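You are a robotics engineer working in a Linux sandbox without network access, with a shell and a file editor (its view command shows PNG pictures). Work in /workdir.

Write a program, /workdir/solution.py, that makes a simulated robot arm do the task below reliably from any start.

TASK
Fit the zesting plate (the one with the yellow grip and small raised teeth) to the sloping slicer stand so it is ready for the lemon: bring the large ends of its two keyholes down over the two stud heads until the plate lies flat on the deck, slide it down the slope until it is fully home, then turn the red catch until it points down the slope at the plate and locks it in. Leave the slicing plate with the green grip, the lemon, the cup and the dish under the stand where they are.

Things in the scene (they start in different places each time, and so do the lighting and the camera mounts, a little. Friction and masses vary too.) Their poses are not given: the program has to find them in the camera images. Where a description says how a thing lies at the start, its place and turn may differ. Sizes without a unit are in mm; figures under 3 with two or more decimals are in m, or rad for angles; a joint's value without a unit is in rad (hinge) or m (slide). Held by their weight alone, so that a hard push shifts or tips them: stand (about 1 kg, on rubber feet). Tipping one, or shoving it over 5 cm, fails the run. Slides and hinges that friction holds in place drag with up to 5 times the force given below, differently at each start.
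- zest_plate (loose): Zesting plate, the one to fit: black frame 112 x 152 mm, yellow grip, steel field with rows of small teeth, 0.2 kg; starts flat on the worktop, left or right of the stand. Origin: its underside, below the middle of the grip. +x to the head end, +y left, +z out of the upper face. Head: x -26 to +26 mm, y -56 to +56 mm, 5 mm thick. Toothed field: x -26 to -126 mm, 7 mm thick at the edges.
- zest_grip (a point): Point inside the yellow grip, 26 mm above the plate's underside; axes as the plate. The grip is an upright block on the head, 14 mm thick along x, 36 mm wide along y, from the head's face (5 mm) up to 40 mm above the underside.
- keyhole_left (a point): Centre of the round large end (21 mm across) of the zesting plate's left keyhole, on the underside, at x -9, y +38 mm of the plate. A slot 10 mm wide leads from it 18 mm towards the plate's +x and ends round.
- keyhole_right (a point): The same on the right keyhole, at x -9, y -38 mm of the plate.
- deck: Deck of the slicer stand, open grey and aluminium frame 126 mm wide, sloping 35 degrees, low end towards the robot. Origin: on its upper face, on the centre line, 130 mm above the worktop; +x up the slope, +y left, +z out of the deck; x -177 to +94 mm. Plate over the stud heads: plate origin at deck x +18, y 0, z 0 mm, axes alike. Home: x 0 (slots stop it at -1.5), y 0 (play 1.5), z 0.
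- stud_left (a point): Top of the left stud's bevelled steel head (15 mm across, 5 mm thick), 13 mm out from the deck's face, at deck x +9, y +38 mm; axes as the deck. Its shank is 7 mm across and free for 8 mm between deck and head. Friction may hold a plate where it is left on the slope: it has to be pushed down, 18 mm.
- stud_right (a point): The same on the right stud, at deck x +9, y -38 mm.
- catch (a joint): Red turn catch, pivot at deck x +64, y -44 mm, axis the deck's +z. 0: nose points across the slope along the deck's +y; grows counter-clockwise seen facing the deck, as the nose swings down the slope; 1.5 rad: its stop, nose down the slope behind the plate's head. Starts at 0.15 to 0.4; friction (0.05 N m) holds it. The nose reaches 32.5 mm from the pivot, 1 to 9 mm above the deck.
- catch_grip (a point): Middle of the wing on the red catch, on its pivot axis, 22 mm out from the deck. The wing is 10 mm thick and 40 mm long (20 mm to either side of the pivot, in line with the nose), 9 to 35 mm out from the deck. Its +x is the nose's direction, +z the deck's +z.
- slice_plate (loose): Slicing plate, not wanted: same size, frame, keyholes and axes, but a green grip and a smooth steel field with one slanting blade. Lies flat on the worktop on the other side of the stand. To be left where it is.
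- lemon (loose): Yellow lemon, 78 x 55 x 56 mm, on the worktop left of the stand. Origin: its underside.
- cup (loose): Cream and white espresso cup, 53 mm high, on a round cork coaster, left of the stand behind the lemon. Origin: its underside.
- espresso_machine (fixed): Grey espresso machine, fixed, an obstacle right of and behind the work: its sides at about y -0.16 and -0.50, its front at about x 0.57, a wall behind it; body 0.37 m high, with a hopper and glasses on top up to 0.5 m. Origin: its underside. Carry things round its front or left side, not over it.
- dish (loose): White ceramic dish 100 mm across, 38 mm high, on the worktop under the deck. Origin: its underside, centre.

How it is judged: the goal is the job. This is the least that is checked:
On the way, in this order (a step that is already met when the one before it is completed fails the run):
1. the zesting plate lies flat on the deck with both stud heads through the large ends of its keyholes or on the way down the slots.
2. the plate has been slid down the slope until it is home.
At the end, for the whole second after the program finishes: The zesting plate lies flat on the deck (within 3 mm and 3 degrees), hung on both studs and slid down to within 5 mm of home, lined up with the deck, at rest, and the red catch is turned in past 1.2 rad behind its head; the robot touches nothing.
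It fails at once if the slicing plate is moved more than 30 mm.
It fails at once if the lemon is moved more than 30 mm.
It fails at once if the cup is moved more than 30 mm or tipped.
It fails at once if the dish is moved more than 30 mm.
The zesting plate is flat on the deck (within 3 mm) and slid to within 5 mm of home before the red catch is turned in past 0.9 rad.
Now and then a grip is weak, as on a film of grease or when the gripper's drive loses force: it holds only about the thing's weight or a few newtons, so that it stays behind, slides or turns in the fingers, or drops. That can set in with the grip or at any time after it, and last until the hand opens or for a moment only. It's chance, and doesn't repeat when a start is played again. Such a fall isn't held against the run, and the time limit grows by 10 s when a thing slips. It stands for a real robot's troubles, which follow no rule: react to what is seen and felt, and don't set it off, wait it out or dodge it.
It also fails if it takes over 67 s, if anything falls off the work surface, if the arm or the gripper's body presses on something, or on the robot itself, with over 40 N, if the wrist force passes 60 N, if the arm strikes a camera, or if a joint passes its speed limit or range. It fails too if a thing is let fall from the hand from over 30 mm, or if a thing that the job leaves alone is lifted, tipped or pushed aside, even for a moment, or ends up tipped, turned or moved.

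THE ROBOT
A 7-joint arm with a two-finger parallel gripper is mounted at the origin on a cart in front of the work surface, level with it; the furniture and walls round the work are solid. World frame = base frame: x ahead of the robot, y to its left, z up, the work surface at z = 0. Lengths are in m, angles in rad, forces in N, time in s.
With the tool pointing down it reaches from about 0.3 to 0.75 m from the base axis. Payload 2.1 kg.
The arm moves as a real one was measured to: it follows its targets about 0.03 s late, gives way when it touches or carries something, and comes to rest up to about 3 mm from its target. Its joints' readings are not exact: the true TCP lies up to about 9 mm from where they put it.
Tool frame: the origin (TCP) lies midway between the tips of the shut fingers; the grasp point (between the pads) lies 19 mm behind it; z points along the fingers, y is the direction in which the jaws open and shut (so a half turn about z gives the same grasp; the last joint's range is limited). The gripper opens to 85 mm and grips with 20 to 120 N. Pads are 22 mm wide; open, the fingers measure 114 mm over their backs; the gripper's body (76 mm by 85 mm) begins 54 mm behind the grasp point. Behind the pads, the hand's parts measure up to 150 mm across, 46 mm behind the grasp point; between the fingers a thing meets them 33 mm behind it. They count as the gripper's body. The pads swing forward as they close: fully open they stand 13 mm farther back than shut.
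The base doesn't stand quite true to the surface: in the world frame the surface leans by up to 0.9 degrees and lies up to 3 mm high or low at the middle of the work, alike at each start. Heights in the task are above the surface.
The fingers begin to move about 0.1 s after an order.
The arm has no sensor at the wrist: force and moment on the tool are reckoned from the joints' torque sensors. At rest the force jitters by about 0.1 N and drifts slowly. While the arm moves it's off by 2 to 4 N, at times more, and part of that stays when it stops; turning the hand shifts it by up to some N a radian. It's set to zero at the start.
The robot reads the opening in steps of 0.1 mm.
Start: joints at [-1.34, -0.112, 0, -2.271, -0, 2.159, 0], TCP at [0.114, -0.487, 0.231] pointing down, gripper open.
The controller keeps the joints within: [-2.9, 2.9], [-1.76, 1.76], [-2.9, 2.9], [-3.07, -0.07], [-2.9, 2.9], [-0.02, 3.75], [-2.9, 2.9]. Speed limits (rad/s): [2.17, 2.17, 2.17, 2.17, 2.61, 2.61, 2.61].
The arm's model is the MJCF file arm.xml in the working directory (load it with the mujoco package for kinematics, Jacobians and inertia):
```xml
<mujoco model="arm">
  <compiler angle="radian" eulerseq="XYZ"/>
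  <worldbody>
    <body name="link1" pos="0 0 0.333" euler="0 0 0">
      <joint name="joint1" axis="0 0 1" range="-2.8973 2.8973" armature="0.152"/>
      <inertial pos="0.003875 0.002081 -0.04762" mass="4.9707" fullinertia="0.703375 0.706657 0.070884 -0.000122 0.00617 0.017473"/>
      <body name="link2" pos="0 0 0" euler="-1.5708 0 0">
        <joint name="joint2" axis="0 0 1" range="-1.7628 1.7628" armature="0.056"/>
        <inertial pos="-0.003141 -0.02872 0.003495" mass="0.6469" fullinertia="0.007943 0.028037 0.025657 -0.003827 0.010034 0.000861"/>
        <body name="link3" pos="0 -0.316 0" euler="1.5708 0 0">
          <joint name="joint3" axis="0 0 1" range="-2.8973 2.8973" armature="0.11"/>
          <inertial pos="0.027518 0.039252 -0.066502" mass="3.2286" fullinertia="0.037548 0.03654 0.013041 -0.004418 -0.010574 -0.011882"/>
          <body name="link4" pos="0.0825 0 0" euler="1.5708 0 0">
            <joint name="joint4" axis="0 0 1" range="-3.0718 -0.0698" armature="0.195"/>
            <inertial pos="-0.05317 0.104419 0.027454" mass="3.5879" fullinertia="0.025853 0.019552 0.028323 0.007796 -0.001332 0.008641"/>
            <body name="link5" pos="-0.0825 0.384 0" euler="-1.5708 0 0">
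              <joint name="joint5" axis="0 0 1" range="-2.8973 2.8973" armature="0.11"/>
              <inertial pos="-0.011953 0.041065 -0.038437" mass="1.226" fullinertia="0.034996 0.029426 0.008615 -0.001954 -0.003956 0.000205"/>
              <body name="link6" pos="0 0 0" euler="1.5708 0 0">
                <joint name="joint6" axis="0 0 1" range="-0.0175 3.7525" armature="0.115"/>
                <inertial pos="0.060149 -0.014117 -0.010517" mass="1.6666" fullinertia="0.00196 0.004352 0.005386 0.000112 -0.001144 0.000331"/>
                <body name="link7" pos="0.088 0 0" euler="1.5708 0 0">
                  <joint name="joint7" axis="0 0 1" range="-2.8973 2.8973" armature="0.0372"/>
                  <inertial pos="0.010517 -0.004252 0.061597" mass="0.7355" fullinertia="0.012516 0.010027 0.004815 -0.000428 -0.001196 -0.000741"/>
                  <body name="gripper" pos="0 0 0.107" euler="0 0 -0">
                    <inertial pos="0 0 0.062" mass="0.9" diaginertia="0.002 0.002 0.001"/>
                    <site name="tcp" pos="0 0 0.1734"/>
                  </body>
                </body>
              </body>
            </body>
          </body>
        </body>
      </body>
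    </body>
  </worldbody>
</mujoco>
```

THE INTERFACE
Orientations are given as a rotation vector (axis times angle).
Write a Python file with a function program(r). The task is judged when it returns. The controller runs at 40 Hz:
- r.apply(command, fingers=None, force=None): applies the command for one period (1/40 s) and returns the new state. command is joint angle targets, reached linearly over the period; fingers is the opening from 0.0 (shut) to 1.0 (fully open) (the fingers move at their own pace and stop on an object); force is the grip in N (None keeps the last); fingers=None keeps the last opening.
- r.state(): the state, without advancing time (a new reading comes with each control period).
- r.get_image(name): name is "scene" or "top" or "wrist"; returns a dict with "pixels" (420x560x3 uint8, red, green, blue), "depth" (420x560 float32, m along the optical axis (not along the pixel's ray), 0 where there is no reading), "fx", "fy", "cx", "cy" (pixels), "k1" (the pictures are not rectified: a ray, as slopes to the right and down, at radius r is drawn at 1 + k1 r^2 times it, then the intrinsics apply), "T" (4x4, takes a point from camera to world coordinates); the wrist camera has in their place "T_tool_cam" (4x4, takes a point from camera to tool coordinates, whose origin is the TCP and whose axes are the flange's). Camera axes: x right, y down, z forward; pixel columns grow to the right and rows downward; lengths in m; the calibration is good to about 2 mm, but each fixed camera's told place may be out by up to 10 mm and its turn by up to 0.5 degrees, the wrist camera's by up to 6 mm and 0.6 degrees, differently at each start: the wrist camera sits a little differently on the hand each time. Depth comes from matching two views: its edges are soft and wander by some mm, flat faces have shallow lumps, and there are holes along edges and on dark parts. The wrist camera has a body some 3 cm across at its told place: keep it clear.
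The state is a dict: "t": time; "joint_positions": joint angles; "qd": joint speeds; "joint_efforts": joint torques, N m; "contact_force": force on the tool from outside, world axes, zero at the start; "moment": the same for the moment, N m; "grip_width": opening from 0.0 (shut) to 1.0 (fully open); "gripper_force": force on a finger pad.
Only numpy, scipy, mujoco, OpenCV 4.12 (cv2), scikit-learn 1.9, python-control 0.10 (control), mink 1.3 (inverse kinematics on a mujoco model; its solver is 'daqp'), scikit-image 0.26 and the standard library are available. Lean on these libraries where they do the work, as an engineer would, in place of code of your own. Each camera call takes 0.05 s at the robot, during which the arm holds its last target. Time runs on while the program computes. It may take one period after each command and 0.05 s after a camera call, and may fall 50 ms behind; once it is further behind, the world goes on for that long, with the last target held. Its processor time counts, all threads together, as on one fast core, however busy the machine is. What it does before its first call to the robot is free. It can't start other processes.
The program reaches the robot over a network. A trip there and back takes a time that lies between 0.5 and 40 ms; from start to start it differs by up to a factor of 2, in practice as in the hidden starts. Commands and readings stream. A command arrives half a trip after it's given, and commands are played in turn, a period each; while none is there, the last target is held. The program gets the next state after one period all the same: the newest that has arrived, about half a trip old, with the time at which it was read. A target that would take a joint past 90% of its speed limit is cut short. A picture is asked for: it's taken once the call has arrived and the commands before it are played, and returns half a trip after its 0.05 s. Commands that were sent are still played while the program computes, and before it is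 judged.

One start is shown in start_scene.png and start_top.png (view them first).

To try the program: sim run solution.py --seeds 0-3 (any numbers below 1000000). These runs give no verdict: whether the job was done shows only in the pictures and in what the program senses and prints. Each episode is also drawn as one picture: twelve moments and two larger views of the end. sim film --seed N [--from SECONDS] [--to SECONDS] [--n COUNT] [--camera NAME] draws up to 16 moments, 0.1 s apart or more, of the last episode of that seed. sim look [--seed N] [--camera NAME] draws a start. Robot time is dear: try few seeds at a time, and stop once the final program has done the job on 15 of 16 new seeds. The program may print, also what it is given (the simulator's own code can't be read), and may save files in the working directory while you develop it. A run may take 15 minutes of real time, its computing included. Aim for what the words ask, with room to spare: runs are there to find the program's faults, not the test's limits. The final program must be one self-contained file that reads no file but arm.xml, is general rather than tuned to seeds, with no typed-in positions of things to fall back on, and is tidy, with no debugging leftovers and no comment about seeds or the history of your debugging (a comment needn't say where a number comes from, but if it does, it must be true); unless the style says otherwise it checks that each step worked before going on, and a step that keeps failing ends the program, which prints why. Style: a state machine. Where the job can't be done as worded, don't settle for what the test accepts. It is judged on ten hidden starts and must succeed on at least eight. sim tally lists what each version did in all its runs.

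View /workdir/start_scene.png

View /workdir/start_top.png

```bash
cd /workdir; ls -la; sim --help; nproc; python -V
```

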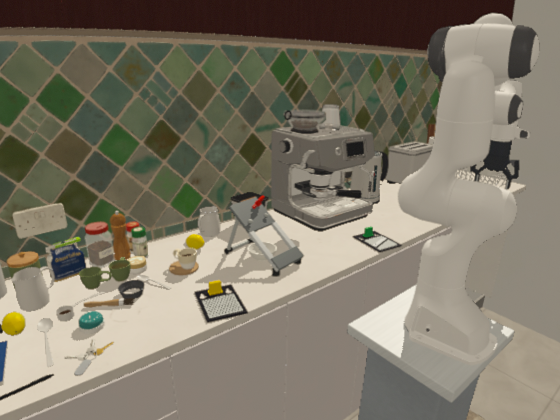

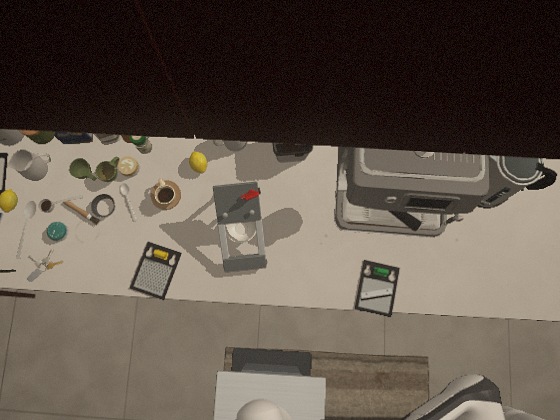

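```text
total 716
drwxr-xr-x  3 agent agent   4096 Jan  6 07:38 .
drwxr-xr-x 23 root  root    4096 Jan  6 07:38 ..
-rw-r--r--  1 agent agent   2529 Jan  1  1970 arm.xml
drwxr-xr-x  2 agent agent   4096 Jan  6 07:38 pics
-rw-r--r--  1 agent agent 304349 Jan  1  1970 start_scene.png
-rw-r--r--  1 agent agent 405962 Jan  1  1970 start_top.png
usage: sim [-h] {run,look,film,tally} ...

positional arguments:
  {run,look,film,tally}

options:
  -h, --help            show this help message and exit
4
Python 3.13.15
```

```bash
cd /workdir; for c in run look film tally; do sim $c --help; done; ls pics; sim tally
```

```text
usage: sim run [-h] [--seeds SEEDS] [--film] program

positional arguments:
  program

options:
  -h, --help     show this help message and exit
  --seeds SEEDS
  --film
usage: sim look [-h] [--seed SEED] [--camera CAMERA]

options:
  -h, --help       show this help message and exit
  --seed SEED
  --camera CAMERA
usage: sim film [-h] [--seed SEED] [--from START] [--to STOP] [--n N]
                [--camera CAMERA]

options:
  -h, --help       show this help message and exit
  --seed SEED
  --from START
  --to STOP
  --n N
  --camera CAMERA
usage: sim tally [-h] [program]

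positional arguments:
  program

options:
  -h, --help  show this help message and exit
no runs yet
```

```bash
cd /workdir; for s in 1 2 3; do sim look --seed $s; done; sim look --seed 1 --camera wrist; ls pics
```

```text
picture: /workdir/pics/look_1.png
picture: /workdir/pics/look_2.png
picture: /workdir/pics/look_3.png
picture: /workdir/pics/look_4.png
look_1.png
look_2.png
look_3.png
look_4.png
```

View /workdir/pics/look_1.png

View /workdir/pics/look_2.png

View /workdir/pics/look_4.png

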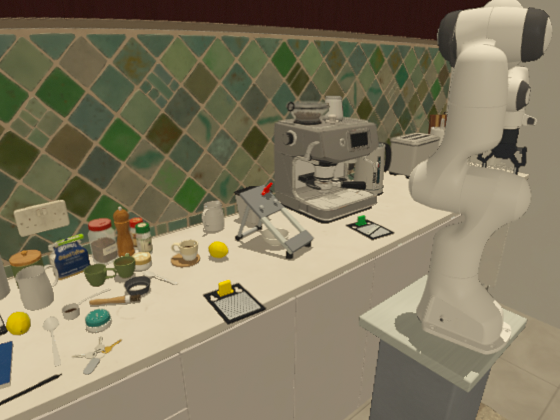

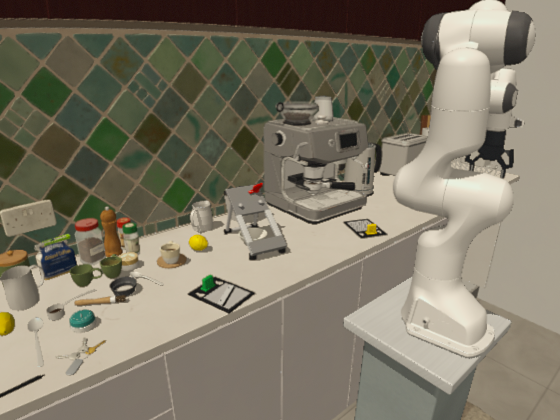

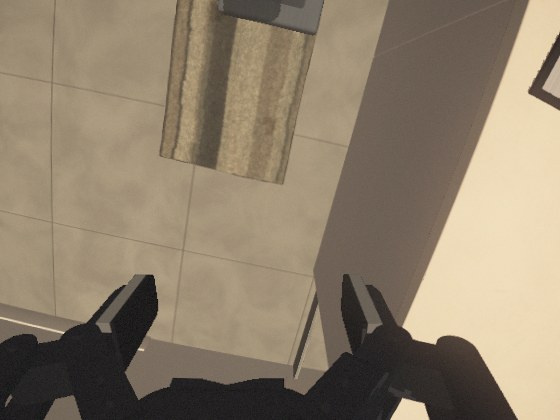

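```bash
cd /workdir; mkdir -p dev data; cat > dev/probe0.py <<'E'
import numpy as np, pickle, time
def program(r):
    d={n:r.get_image(n) for n in ("top","scene","wrist")}
    d['state']=r.state()
    pickle.dump(d,open(f'/workdir/data/start_{time.time_ns()}.pkl','wb'))
    for n in ("top","scene","wrist"):
        print(n,{k:(np.round(v,4).tolist()) for k,v in d[n].items() if k not in('pixels','depth')})
    print(d['state'])
E
sim run dev/probe0.py --seeds 0-7; ls data
```

```text
seed 0: ran (1.52 s)
  peaks (forces smoothed over 0.04 s; joint_speed as a share of its limit): {'wrist_N': 0.05, 'joint_speed': 0.0}
  printed:
    top {'fx': 485.7775, 'fy': 485.7775, 'cx': 270.3744, 'cy': 207.2571, 'k1': -0.0426, 'T': [[-0.0067, -0.9749, 0.2224, 0.3127], [-1.0, 0.0082, 0.0057, 0.0164], [-0.0074, -0.2224, -0.9749, 1.4875], [0.0, 0.0, 0.0, 1.0]]}
    scene {'fx': 385.6935, 'fy': 385.6935, 'cx': 279.0726, 'cy': 206.4173, 'k1': -0.0844, 'T': [[-0.6591, -0.2422, 0.712, -0.3687], [-0.7509, 0.2636, -0.6055, 0.8005], [-0.041, -0.9337, -0.3556, 0.5962], [0.0, 0.0, 0.0, 1.0]]}
    wrist {'fx': 324.2131, 'fy': 324.2131, 'cx': 280.8172, 'cy': 206.9089, 'k1': -0.0646, 'T_tool_cam': [[0.0008, 0.9498, 0.3128, -0.0799], [-1.0, 0.001, -0.0004, -0.0106], [-0.0007, -0.3128, 0.9498, -0.1433], [0.0, 0.0, 0.0, 1.0]]}
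    {'t': 0.2083, 'joint_positions': array([-1.34001560e+00, -1.11923613e-01,  2.01043713e-05, -2.27277072e+00,
           -7.90752670e-05,  2.15957483e+00,  4.26185459e-06]), 'qd': array([ 3.67740722e-04, -1.17645317e-06, -2.17086380e-04, -9.81460632e-04,
           -6.21145935e-05,  1.17618655e-04,  1.62889721e-03]), 'joint_efforts': array([ -0.34471005, -26.39001184,  -0.50008256,  23.33671838,
             0.59680488,   2.70119364,   0.08832117]), 'contact_force': array([-0.05353575, -0.04164637,  0.03896317]), 'moment': array([-0.01677863,  0.00689372, -0.00604345]), 'gripper_force': 0.0, 'grip_width': 1.0001405152224825}
seed 1: ran (1.52 s)
  peaks (forces smoothed over 0.04 s; joint_speed as a share of its limit): {'wrist_N': 0.05, 'joint_speed': 0.0}
  printed:
    top {'fx': 485.7775, 'fy': 485.7775, 'cx': 270.3744, 'cy': 207.2571, 'k1': -0.0426, 'T': [[-0.0188, -0.9796, 0.2002, 0.3076], [-0.9998, 0.0201, 0.0044, 0.0073], [-0.0083, -0.2001, -0.9797, 1.4797], [0.0, 0.0, 0.0, 1.0]]}
    scene {'fx': 385.6935, 'fy': 385.6935, 'cx': 279.0726, 'cy': 206.4173, 'k1': -0.0844, 'T': [[-0.6342, -0.2615, 0.7276, -0.3508], [-0.7729, 0.2401, -0.5874, 0.8201], [-0.0211, -0.9349, -0.3544, 0.5954], [0.0, 0.0, 0.0, 1.0]]}
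    wrist {'fx': 324.2131, 'fy': 324.2131, 'cx': 280.8172, 'cy': 206.9089, 'k1': -0.0646, 'T_tool_cam': [[0.0008, 0.9498, 0.3128, -0.0799], [-1.0, 0.001, -0.0004, -0.0106], [-0.0007, -0.3128, 0.9498, -0.1433], [0.0, 0.0, 0.0, 1.0]]}
    {'t': 0.2083, 'joint_positions': array([-1.34000374e+00, -1.11923266e-01,  1.37470005e-05, -2.27276673e+00,
           -8.10702021e-05,  2.15958171e+00, -4.42911857e-07]), 'qd': array([-1.18195653e-03,  3.35275624e-04, -3.75238266e-04, -5.61740545e-04,
           -7.37233205e-04,  9.47681741e-04, -4.86048039e-05]), 'joint_efforts': array([ -0.35471153, -26.45098339,  -0.47030499,  23.37336061,
             0.58541707,   2.7249834 ,   0.10863318]), 'contact_force': array([-0.11977323, -0.00258271, -0.06047654]), 'moment': array([ 0.00508075, -0.00214491, -0.00637323]), 'gripper_force': 0.0, 'grip_width': 1.0001405152224825}
seed 2: ran (1.5 s)
  peaks (forces smoothed over 0.04 s; joint_speed as a share of its limit): {'wrist_N': 0.05, 'joint_speed': 0.0}
  printed:
    top {'fx': 485.7775, 'fy': 485.7775, 'cx': 270.3744, 'cy': 207.2571, 'k1': -0.0426, 'T': [[-0.0252, -0.9752, 0.2197, 0.2969], [-0.9995, 0.0284, 0.0114, -0.0024], [-0.0174, -0.2193, -0.9755, 1.5128], [0.0, 0.0, 0.0, 1.0]]}
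    scene {'fx': 385.6935, 'fy': 385.6935, 'cx': 279.0726, 'cy': 206.4173, 'k1': -0.0844, 'T': [[-0.6412, -0.2673, 0.7193, -0.3747], [-0.7672, 0.2417, -0.5941, 0.8034], [-0.015, -0.9328, -0.36, 0.6008], [0.0, 0.0, 0.0, 1.0]]}
    wrist {'fx': 324.2131, 'fy': 324.2131, 'cx': 280.8172, 'cy': 206.9089, 'k1': -0.0646, 'T_tool_cam': [[0.0008, 0.9498, 0.3128, -0.0799], [-1.0, 0.001, -0.0004, -0.0106], [-0.0007, -0.3128, 0.9498, -0.1433], [0.0, 0.0, 0.0, 1.0]]}
    {'t': 0.1917, 'joint_positions': array([-1.34000737e+00, -1.11923789e-01,  1.33106018e-05, -2.27277431e+00,
           -7.80504218e-05,  2.15957748e+00,  1.17595191e-05]), 'qd': array([-0.00123754,  0.00097915,  0.0002951 ,  0.0003999 , -0.00095686,
            0.00124351, -0.00117002]), 'joint_efforts': array([ -0.35543684, -26.46909989,  -0.48040524,  23.41867937,
             0.59589013,   2.71007721,   0.0659901 ]), 'contact_force': array([ 0.10132192, -0.12158365, -0.10956648]), 'moment': array([ 0.00781607, -0.00243742,  0.01060061]), 'gripper_force': 0.0, 'grip_width': 1.0001405152224825}
seed 3: ran (1.5 s)
  peaks (forces smoothed over 0.04 s; joint_speed as a share of its limit): {'wrist_N': 0.05, 'joint_speed': 0.0}
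  printed:
    top {'fx': 485.7775, 'fy': 485.7775, 'cx': 270.3744, 'cy': 207.2571, 'k1': -0.0426, 'T': [[-0.012, -0.9784, 0.2065, 0.3118], [-0.9999, 0.014, 0.0082, -0.0025], [-0.0109, -0.2063, -0.9784, 1.5071], [0.0, 0.0, 0.0, 1.0]]}
    scene {'fx': 385.6935, 'fy': 385.6935, 'cx': 279.0726, 'cy': 206.4173, 'k1': -0.0844, 'T': [[-0.6288, -0.2764, 0.7268, -0.364], [-0.7775, 0.2131, -0.5917, 0.8159], [0.0087, -0.9371, -0.3489, 0.6055], [0.0, 0.0, 0.0, 1.0]]}
    wrist {'fx': 324.2131, 'fy': 324.2131, 'cx': 280.8172, 'cy': 206.9089, 'k1': -0.0646, 'T_tool_cam': [[0.0008, 0.9498, 0.3128, -0.0799], [-1.0, 0.001, -0.0004, -0.0106], [-0.0007, -0.3128, 0.9498, -0.1433], [0.0, 0.0, 0.0, 1.0]]}
    {'t': 0.1917, 'joint_positions': array([-1.34000673e+00, -1.11920656e-01,  1.33614423e-05, -2.27277346e+00,
           -7.13174605e-05,  2.15958251e+00,  5.75005562e-06]), 'qd': array([-0.00028212, -0.00047789,  0.00065315,  0.00073081,  0.00041075,
           -0.0003083 ,  0.00082117]), 'joint_efforts': array([ -0.27456141, -26.32247932,  -0.40116972,  23.35128625,
             0.56396641,   2.75751129,   0.09048087]), 'contact_force': array([-0.0587871 ,  0.00622868,  0.02981624]), 'moment': array([-0.00279359,  0.01530538, -0.00648811]), 'gripper_force': 0.0, 'grip_width': 1.0001405152224825}
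seed 4: ran (1.52 s)
  peaks (forces smoothed over 0.04 s; joint_speed as a share of its limit): {'wrist_N': 0.05, 'joint_speed': 0.0}
  printed:
    top {'fx': 485.7775, 'fy': 485.7775, 'cx': 270.3744, 'cy': 207.2571, 'k1': -0.0426, 'T': [[-0.0721, -0.9719, 0.2239, 0.3107], [-0.9973, 0.0738, -0.0009, 0.005], [-0.0156, -0.2233, -0.9746, 1.4745], [0.0, 0.0, 0.0, 1.0]]}
    scene {'fx': 385.6935, 'fy': 385.6935, 'cx': 279.0726, 'cy': 206.4173, 'k1': -0.0844, 'T': [[-0.6424, -0.2781, 0.7141, -0.3581], [-0.7663, 0.2401, -0.5959, 0.8254], [-0.0057, -0.9301, -0.3674, 0.6206], [0.0, 0.0, 0.0, 1.0]]}
    wrist {'fx': 324.2131, 'fy': 324.2131, 'cx': 280.8172, 'cy': 206.9089, 'k1': -0.0646, 'T_tool_cam': [[0.0008, 0.9498, 0.3128, -0.0799], [-1.0, 0.001, -0.0004, -0.0106], [-0.0007, -0.3128, 0.9498, -0.1433], [0.0, 0.0, 0.0, 1.0]]}
    {'t': 0.2083, 'joint_positions': array([-1.34001419e+00, -1.11918482e-01,  6.77322008e-06, -2.27277120e+00,
           -8.29992740e-05,  2.15958197e+00,  3.81416257e-06]), 'qd': array([ 3.16062911e-04, -7.07223397e-04, -8.36520569e-04, -3.92457807e-04,
           -1.15004170e-03, -3.94310767e-05,  3.71044216e-05]), 'joint_efforts': array([ -0.41862506, -26.37555055,  -0.61881458,  23.30597836,
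             0.64703255,   2.67884944,   0.08570143]), 'contact_force': array([0.13526814, 0.01503572, 0.0305542 ]), 'moment': array([-0.01204978, -0.01385531, -0.00556144]), 'gripper_force': 0.0, 'grip_width': 1.0001405152224825}
seed 5: ran (1.49 s)
  peaks (forces smoothed over 0.04 s; joint_speed as a share of its limit): {'wrist_N': 0.05, 'joint_speed': 0.0}
  printed:
    top {'fx': 485.7775, 'fy': 485.7775, 'cx': 270.3744, 'cy': 207.2571, 'k1': -0.0426, 'T': [[-0.038, -0.9725, 0.2297, 0.2859], [-0.9992, 0.0398, 0.0031, 0.0042], [-0.0121, -0.2294, -0.9733, 1.5054], [0.0, 0.0, 0.0, 1.0]]}
    scene {'fx': 385.6935, 'fy': 385.6935, 'cx': 279.0726, 'cy': 206.4173, 'k1': -0.0844, 'T': [[-0.6349, -0.2408, 0.7341, -0.3599], [-0.7722, 0.227, -0.5934, 0.8307], [-0.0237, -0.9437, -0.33, 0.5961], [0.0, 0.0, 0.0, 1.0]]}
    wrist {'fx': 324.2131, 'fy': 324.2131, 'cx': 280.8172, 'cy': 206.9089, 'k1': -0.0646, 'T_tool_cam': [[0.0008, 0.9498, 0.3128, -0.0799], [-1.0, 0.001, -0.0004, -0.0106], [-0.0007, -0.3128, 0.9498, -0.1433], [0.0, 0.0, 0.0, 1.0]]}
    {'t': 0.1833, 'joint_positions': array([-1.34000337e+00, -1.11927017e-01,  1.59605090e-05, -2.27277890e+00,
           -7.05342951e-05,  2.15958038e+00,  8.92522556e-06]), 'qd': array([-5.65935968e-05, -4.92299376e-04,  8.93611919e-04,  1.47992746e-04,
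            6.32285317e-04, -8.05064563e-06,  7.58984394e-04]), 'joint_efforts': array([ -0.35116585, -26.37572629,  -0.45358556,  23.33881582,
             0.57476294,   2.73648   ,   0.05869309]), 'contact_force': array([-0.01648791, -0.09540934,  0.02145539]), 'moment': array([-0.01806917, -0.00031419,  0.00546576]), 'gripper_force': 0.0, 'grip_width': 1.0001405152224825}
seed 6: ran (1.51 s)
  peaks (forces smoothed over 0.04 s; joint_speed as a share of its limit): {'wrist_N': 0.05, 'joint_speed': 0.0}
  printed:
    top {'fx': 485.7775, 'fy': 485.7775, 'cx': 270.3744, 'cy': 207.2571, 'k1': -0.0426, 'T': [[0.0575, -0.9748, 0.2157, 0.2919], [-0.9983, -0.0565, 0.0108, -0.0135], [0.0017, -0.2159, -0.9764, 1.5091], [0.0, 0.0, 0.0, 1.0]]}
    scene {'fx': 385.6935, 'fy': 385.6935, 'cx': 279.0726, 'cy': 206.4173, 'k1': -0.0844, 'T': [[-0.6483, -0.2444, 0.7211, -0.3504], [-0.7605, 0.254, -0.5976, 0.8316], [-0.0371, -0.9358, -0.3505, 0.6214], [0.0, 0.0, 0.0, 1.0]]}
    wrist {'fx': 324.2131, 'fy': 324.2131, 'cx': 280.8172, 'cy': 206.9089, 'k1': -0.0646, 'T_tool_cam': [[0.0008, 0.9498, 0.3128, -0.0799], [-1.0, 0.001, -0.0004, -0.0106], [-0.0007, -0.3128, 0.9498, -0.1433], [0.0, 0.0, 0.0, 1.0]]}
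    {'t': 0.2, 'joint_positions': array([-1.34001062e+00, -1.11922530e-01,  1.44231963e-05, -2.27277108e+00,
           -7.10215954e-05,  2.15958164e+00,  4.97335922e-06]), 'qd': array([ 0.00035189, -0.00141278,  0.00045882,  0.00114876, -0.00015775,
            0.00021285,  0.00108561]), 'joint_efforts': array([ -0.3778699 , -26.36506857,  -0.50188789,  23.39362695,
             0.6482501 ,   2.72243844,   0.08190025]), 'contact_force': array([-0.04880426, -0.01088582, -0.0118684 ]), 'moment': array([0.01014802, 0.03155067, 0.00528478]), 'gripper_force': 0.0, 'grip_width': 1.0001405152224825}
seed 7: ran (1.5 s)
  peaks (forces smoothed over 0.04 s; joint_speed as a share of its limit): {'wrist_N': 0.05, 'joint_speed': 0.0}
  printed:
    top {'fx': 485.7775, 'fy': 485.7775, 'cx': 270.3744, 'cy': 207.2571, 'k1': -0.0426, 'T': [[-0.0139, -0.9773, 0.2115, 0.3079], [-0.9998, 0.0105, -0.0172, 0.0142], [0.0146, -0.2117, -0.9772, 1.4775], [0.0, 0.0, 0.0, 1.0]]}
    scene {'fx': 385.6935, 'fy': 385.6935, 'cx': 279.0726, 'cy': 206.4173, 'k1': -0.0844, 'T': [[-0.6409, -0.237, 0.7301, -0.3837], [-0.7671, 0.2309, -0.5985, 0.8105], [-0.0267, -0.9437, -0.3298, 0.5905], [0.0, 0.0, 0.0, 1.0]]}
    wrist {'fx': 324.2131, 'fy': 324.2131, 'cx': 280.8172, 'cy': 206.9089, 'k1': -0.0646, 'T_tool_cam': [[0.0008, 0.9498, 0.3128, -0.0799], [-1.0, 0.001, -0.0004, -0.0106], [-0.0007, -0.3128, 0.9498, -0.1433], [0.0, 0.0, 0.0, 1.0]]}
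    {'t': 0.1917, 'joint_positions': array([-1.34000473e+00, -1.11922906e-01,  1.63024158e-05, -2.27276991e+00,
           -7.04220983e-05,  2.15958223e+00,  6.87151457e-06]), 'qd': array([ 0.00135717, -0.00012584,  0.00014478, -0.00113016,  0.00032635,
            0.00080006, -0.00128034]), 'joint_efforts': array([ -0.38521275, -26.37808392,  -0.45034158,  23.39387292,
             0.60367322,   2.73306256,   0.0454196 ]), 'contact_force': array([-0.15131013,  0.07849069,  0.00652352]), 'moment': array([0.00999516, 0.01802266, 0.0011919 ]), 'gripper_force': 0.0, 'grip_width': 1.0001405152224825}
8 run
start_1799221181587527652.pkl
start_1799221181642631859.pkl
start_1799221181707594625.pkl
start_1799221182389808424.pkl
start_1799221187664941240.pkl
start_1799221187885709307.pkl
start_1799221188056584136.pkl
start_1799221188839721060.pkl
```

```bash
cd /workdir; cat > dev/ortho.py <<'E'
import numpy as np, pickle, glob, cv2
def proj(im,T,P):
    c=(P-T[:3,3])@T[:3,:3]; u=c[...,:2]/c[...,2:]
    u=u*(1+im['k1']*(u**2).sum(-1,keepdims=True))
    return u*[im['fx'],im['fy']]+[im['cx'],im['cy']]
def cloud(im,T):
    v,u=np.mgrid[:420,:560]; d=np.stack([(u-im['cx'])/im['fx'],(v-im['cy'])/im['fy']],-1); x=d.copy()
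    for _ in range(6): x=d/(1+im['k1']*(x**2).sum(-1,keepdims=True))
    c=np.dstack([x,np.ones((420,560))])*im['depth'][...,None]
    return c@T[:3,:3].T+T[:3,3]
if __name__=='__main__':
  X,Y=np.meshgrid(np.arange(.85,.25,-.0015),np.arange(.5,-.5,-.0015),indexing='ij')
  P=np.dstack([X,Y,0*X]); rows=[];hs=[]
  for f in sorted(glob.glob('data/start_*.pkl')):
    d=pickle.load(open(f,'rb')); im=d['top']; uv=proj(im,im['T'],P).astype('f4')
    o=cv2.remap(im['pixels'],uv[...,0],uv[...,1],cv2.INTER_CUBIC)[...,::-1].copy()
    z=cloud(im,im['T'])[...,2]; z[im['depth']==0]=-1
    h=cv2.applyColorMap(np.clip((z+.02)/.22*255,0,255).astype('u1'),cv2.COLORMAP_TURBO); h[z==-1]=0
    hs.append(cv2.remap(h,uv[...,0],uv[...,1],cv2.INTER_NEAREST))
    for x in np.arange(.3,.85,.1): cv2.putText(o,f'{x:.1f}',(0,int((.85-x)/.0015)),0,.4,(255,0,0))
    for y in np.arange(-.4,.5,.1): cv2.putText(o,f'{y:.1f}',(int((.5-y)/.0015),395),0,.4,(255,0,0))
    rows.append(o)
  cv2.imwrite('pics/ortho.png',np.vstack([np.hstack(rows[i:i+2]) for i in range(0,8,2)]))
  cv2.imwrite('pics/orthoh.png',np.vstack([np.hstack(hs[i:i+2]) for i in range(0,4,2)]))
E
python dev/ortho.py
```

View /workdir/pics/ortho.png

View /workdir/pics/orthoh.png

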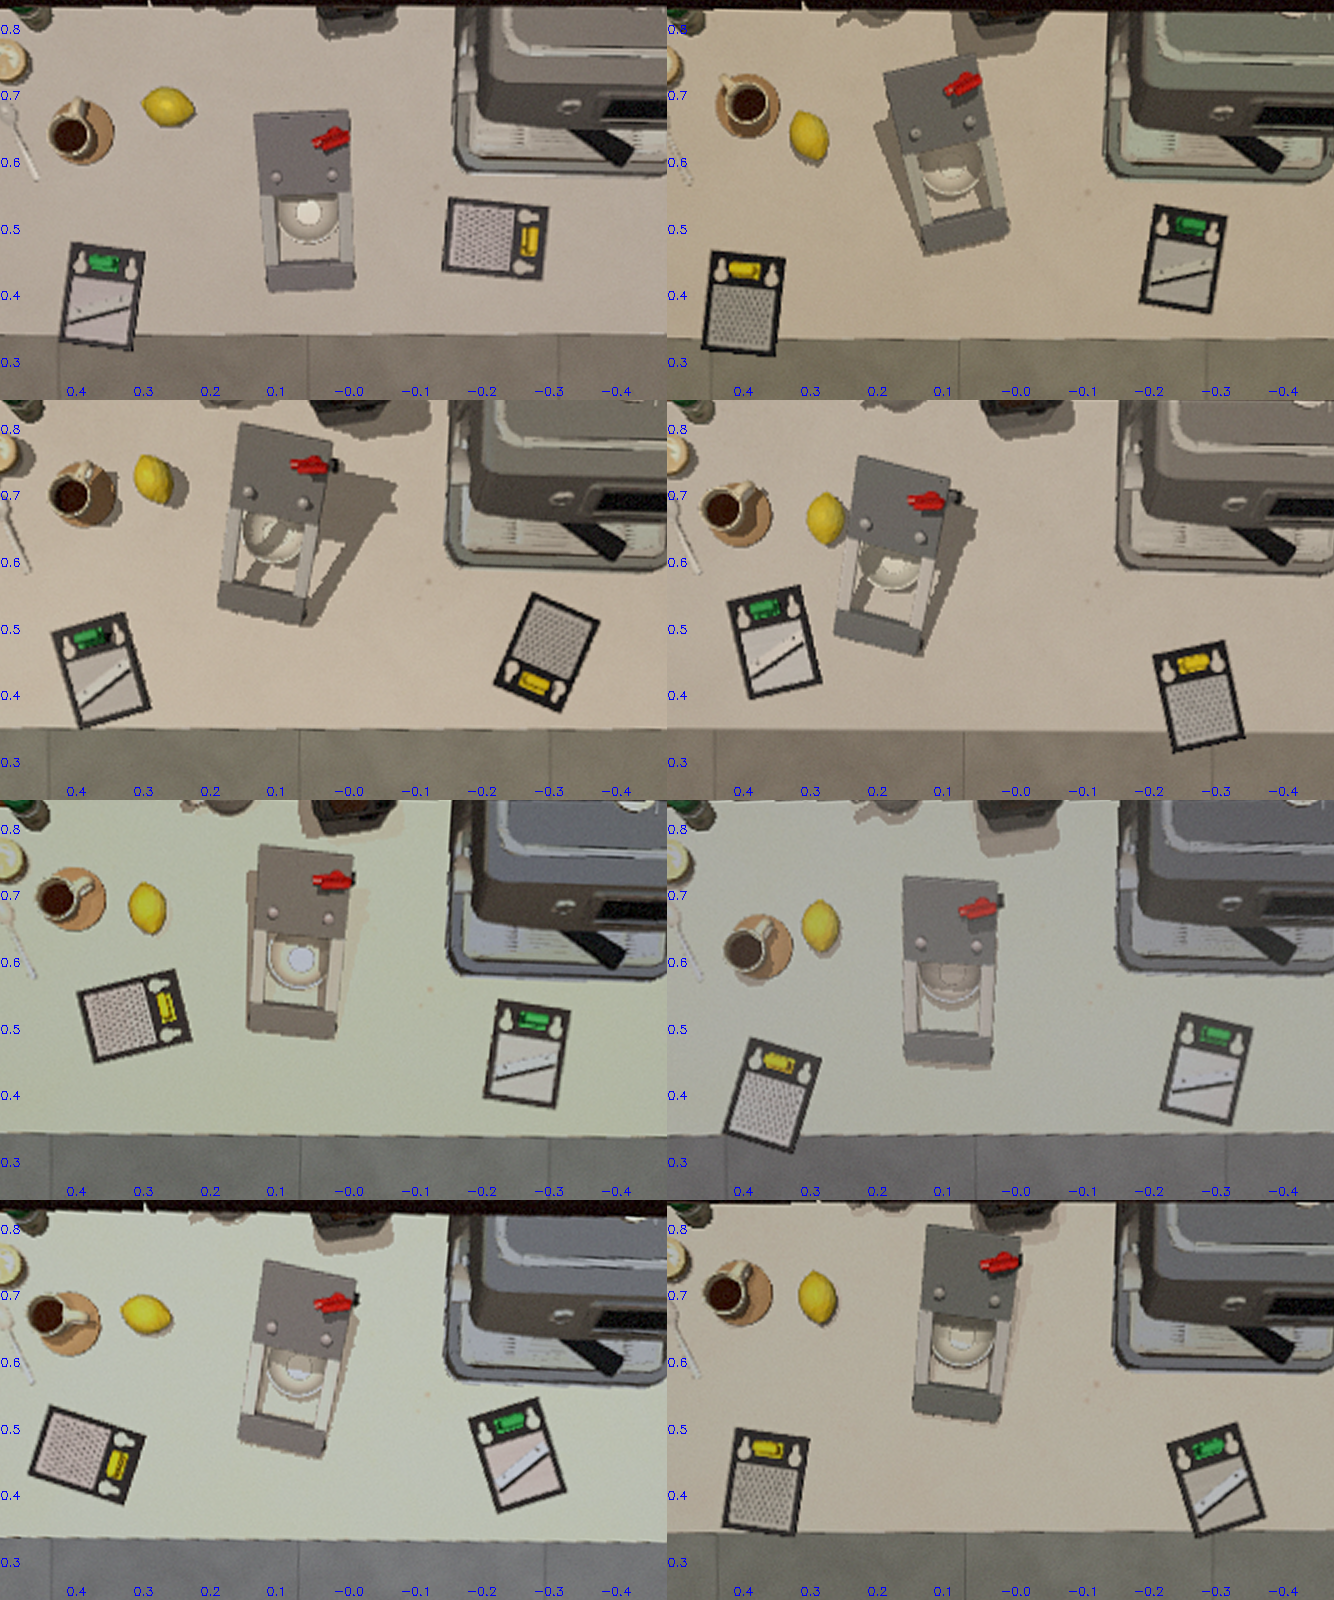

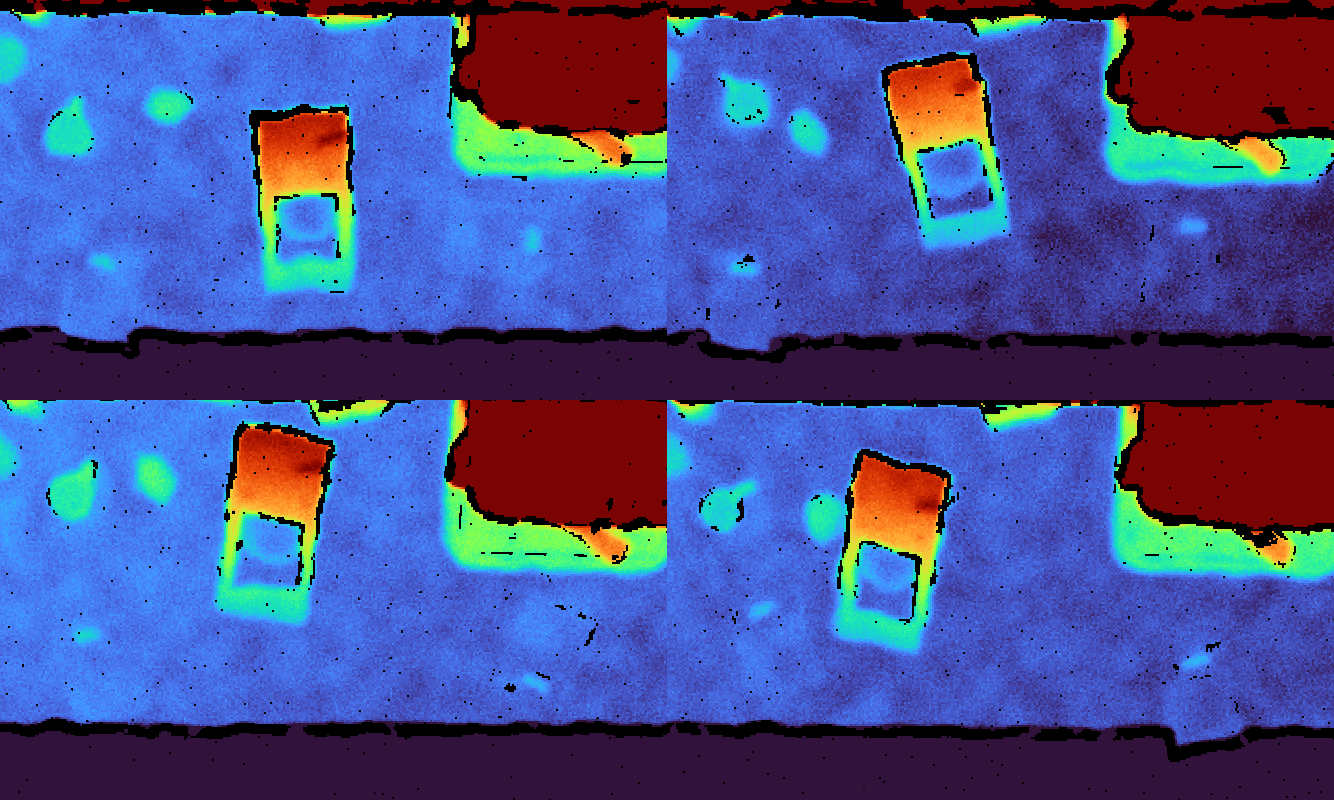

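```bash
cd /workdir; cat > dev/core.py <<'E'
import cv2, mink, mujoco, numpy as np
from scipy.spatial.transform import Rotation, Slerp
from scipy.optimize import least_squares, minimize
DT=1/40; MM=1e-3; SLOPE=np.radians(35)
def pose(xyz=(0,0,0),rotvec=(0,0,0)):
    T=np.eye(4); T[:3,:3]=Rotation.from_rotvec(rotvec).as_matrix(); T[:3,3]=xyz; return T
def carry(T,p): return np.asarray(p)@T[:3,:3].T+T[:3,3]
inv=np.linalg.inv
class View:
    def __init__(s,im,T):
        s.im=im; s.T=T; s.f=np.array([im['fx'],im['fy']]); s.c=np.array([im['cx'],im['cy']]); s.k=im['k1']
        s.rgb=im['pixels']; s.depth=im['depth']; s.hsv=cv2.cvtColor(s.rgb,cv2.COLOR_RGB2HSV); s.grey=cv2.cvtColor(s.rgb,cv2.COLOR_RGB2GRAY).astype('f4')
    def project(s,P):
        c=(P-s.T[:3,3])@s.T[:3,:3]; u=c[...,:2]/c[...,2:]
        return u*(1+s.k*(u**2).sum(-1,keepdims=True))*s.f+s.c
    def rays(s,uv):
        d=(uv-s.c)/s.f; x=d
        for _ in range(5): x=d/(1+s.k*(x**2).sum(-1,keepdims=True))
        return np.concatenate([x,np.ones_like(x[...,:1])],-1)@s.T[:3,:3].T
    def points(s,mask):
        v,u=np.nonzero(mask&(s.depth>0)); return s.T[:3,3]+s.rays(np.c_[u,v].astype(float))*s.depth[v,u,None]
    def sample(s,img,uv):
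        m=uv.reshape(-1,uv.shape[-2],2).astype('f4')
        return cv2.remap(img,m,None,cv2.INTER_LINEAR,borderMode=cv2.BORDER_REPLICATE).reshape(uv.shape[:-1]+img.shape[2:])
    def blobs(s,mask,n):
        k,lab,st,cen=cv2.connectedComponentsWithStats(mask.astype('u1'))
        return [lab==i for i in range(1,k) if st[i,4]>=n]
    def yellow(s):
        h,a,v=cv2.split(s.hsv); return (h>17)&(h<38)&(a>150)&(v>70)
    def red(s):
        h,a,v=cv2.split(s.hsv); return ((h<8)|(h>172))&(a>150)&(v>60)
def grid(x0,x1,y0,y1,z,step):
    x,y=np.meshgrid(np.arange(x0,x1+1e-6,step),np.arange(y0,y1+1e-6,step)); return np.c_[x.ravel(),y.ravel(),np.full(x.size,z)]*MM
FRAME=np.vstack([grid(-120,20,52,52,6,8),grid(-120,20,-52,-52,6,8),grid(-121,-121,-48,48,6,8),grid(20,20,-24,24,5,8),grid(-22,-22,-24,24,5,8)])
BRIGHT=np.vstack([grid(-105,-40,-35,35,6,14),grid(-120,20,63,63,0,16),grid(-120,20,-63,-63,0,16),grid(34,34,-48,48,0,16)])
def coarse_plate(v):
    best=(0,None)
    for b in v.blobs(v.yellow(),20):
        P=v.points(b)
        if len(P)<10: continue
        p=np.median(P,0)
        if not(.25<p[0]<.8 and abs(p[1])<.6): continue
        ray=p-v.T[:3,3]; p=v.T[:3,3]+ray*(.03-v.T[2,3])/ray[2]
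        def cost(x):
            T=pose((x[0]*MM,x[1]*MM,0),(0,0,np.radians(x[2])))
            a=v.sample(v.grey,v.project(carry(T,FRAME))).mean(); c=v.sample(v.grey,v.project(carry(T,BRIGHT))).mean()
            return (a-c)/(a+c)
        x=min(([p[0]/MM,p[1]/MM,a] for a in range(0,360,5)),key=cost); x=np.array(x)
        o=minimize(cost,x,method='Nelder-Mead',options=dict(initial_simplex=np.vstack([x,x+3*np.eye(3)]),xatol=.3,fatol=.01))
        if -o.fun>best[0]: best=(-o.fun,pose((o.x[0]*MM,o.x[1]*MM,0),(0,0,np.radians(o.x[2]))))
    return best
def deck_pose(x,y,z,yaw): return pose((x,y,z),(0,0,yaw))@pose(rotvec=(0,-SLOPE,0))
def coarse_deck(v):
    for b in v.blobs(v.red(),20):
        P=v.points(b)
        if len(P)<10: continue
        p=np.median(P,0)
        if not(.3<p[0]<.85 and abs(p[1])<.4 and .14<p[2]<.23): continue
        Q=v.points(np.ones_like(b)); Q=Q[(np.linalg.norm(Q[:,:2]-p[:2],axis=1)<.25)&(Q[:,2]>.02)&(Q[:,2]<.21)]
        def at(yaw):
            T=deck_pose(0,0,.13,yaw); T[:2,3]=(p-carry(T,[.064,-.039,.022]))[:2]; return T
        def inl(T):
            L=carry(inv(T),Q); return (abs(L[:,2])<.012)&(abs(L[:,1])<.063)&(L[:,0]>-.177)&(L[:,0]<.094)
        T=max((at(a) for a in np.radians(np.arange(-60,60,2))),key=lambda T:inl(T).sum())
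        return T,inl(T).sum()
class Arm:
    def __init__(s,r):
        s.r=r; s.m=mujoco.MjModel.from_xml_path('arm.xml'); s.cfg=mink.Configuration(s.m)
        s.task=mink.FrameTask('tcp','site',1.,.3,lm_damping=1e-3); s.post=mink.PostureTask(s.m,cost=[0,0,.02,0,0,0,0]); s.post.set_target(np.zeros(7))
        s.st=r.state(); s.q=np.array(s.st['joint_positions']); s.log=[]
    def fk(s,q):
        s.cfg.update(q); return s.cfg.get_transform_frame_to_world('tcp','site').as_matrix()
    def ik(s,T,q,n=40):
        s.cfg.update(q); s.task.set_target(mink.SE3.from_matrix(T))
        for _ in range(n):
            v=mink.solve_ik(s.cfg,[s.task,s.post],1.,'daqp',damping=1e-6); v*=min(1,.3/max(abs(v).max(),1e-9)); s.cfg.integrate_inplace(v,1.)
            if abs(v).max()<1e-4: break
        return s.cfg.q.copy()
    def step(s,q,**k):
        s.q=q; s.st=s.r.apply(q,**k); s.log.append((q.copy(),s.st))
    def tcp(s): return s.fk(s.st['joint_positions'])
    def movej(s,q,sp=1.0,**k):
        q0=s.q; n=int(max(abs(q-q0).max()/sp*1.875,.5)/DT)
        for i in range(1,n+1):
            u=i/n; s.step(q0+(q-q0)*u**3*(10-15*u+6*u*u),**k)
    def wait(s,t,**k):
        for _ in range(int(t/DT)): s.step(s.q,**k)
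def tool(T,xyz,side):
    # tool pose facing -z of frame T, jaws along its x; camera on the +y (side=1) or -y side
    G=np.eye(4); G[:3,:3]=np.array([[0,-side,0],[-side,0,0],[0,0,-1.]]).T; G[:3,3]=np.array(xyz)*MM; return T@G
E
cat > dev/t0.py <<'E'
from core import *
import pickle,glob,time
for f in sorted(glob.glob('data/start_*.pkl')):
    d=pickle.load(open(f,'rb')); v=View(d['top'],d['top']['T']); t=time.time()
    s,T=coarse_plate(v); D,n=coarse_deck(v)
    print(round(s,2),T[:3,3].round(3),np.degrees(np.arctan2(T[1,0],T[0,0])).round(),D[:3,3].round(3),np.degrees(np.arctan2(D[1,0],D[0,0])).round(),n,time.time()-t)
d=pickle.load(open(sorted(glob.glob('data/start_*.pkl'))[0],'rb'))
import matplotlib; matplotlib.use('Agg'); import matplotlib.pyplot as plt
P=np.vstack([View(d[n],d[n]['T']).points(np.ones((420,560),bool)) for n in('top','scene')])
fig,a=plt.subplots(1,3,figsize=(18,7))
for ax,(lo,hi) in zip(a,[(-.52,-.14),(-.14,.25),(.25,.55)]):
    m=(P[:,1]>lo)&(P[:,1]<hi)&(P[:,0]>.25)&(P[:,0]<1.1)&(P[:,2]>-.1)&(P[:,2]<1); ax.scatter(P[m,0],P[m,2],c=P[m,1],s=1); ax.set_aspect(1); ax.grid()
plt.savefig('pics/side.png')
E
PYTHONPATH=dev python dev/t0.py
```

```text
Traceback (most recent call last):
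  File "/workdir/dev/t0.py", line 1, in <module>
    from core import *
  File "/workdir/dev/core.py", line 1, in <module>
    import cv2, mink, mujoco, numpy as np
ModuleNotFoundError: No module named 'cv2'
```

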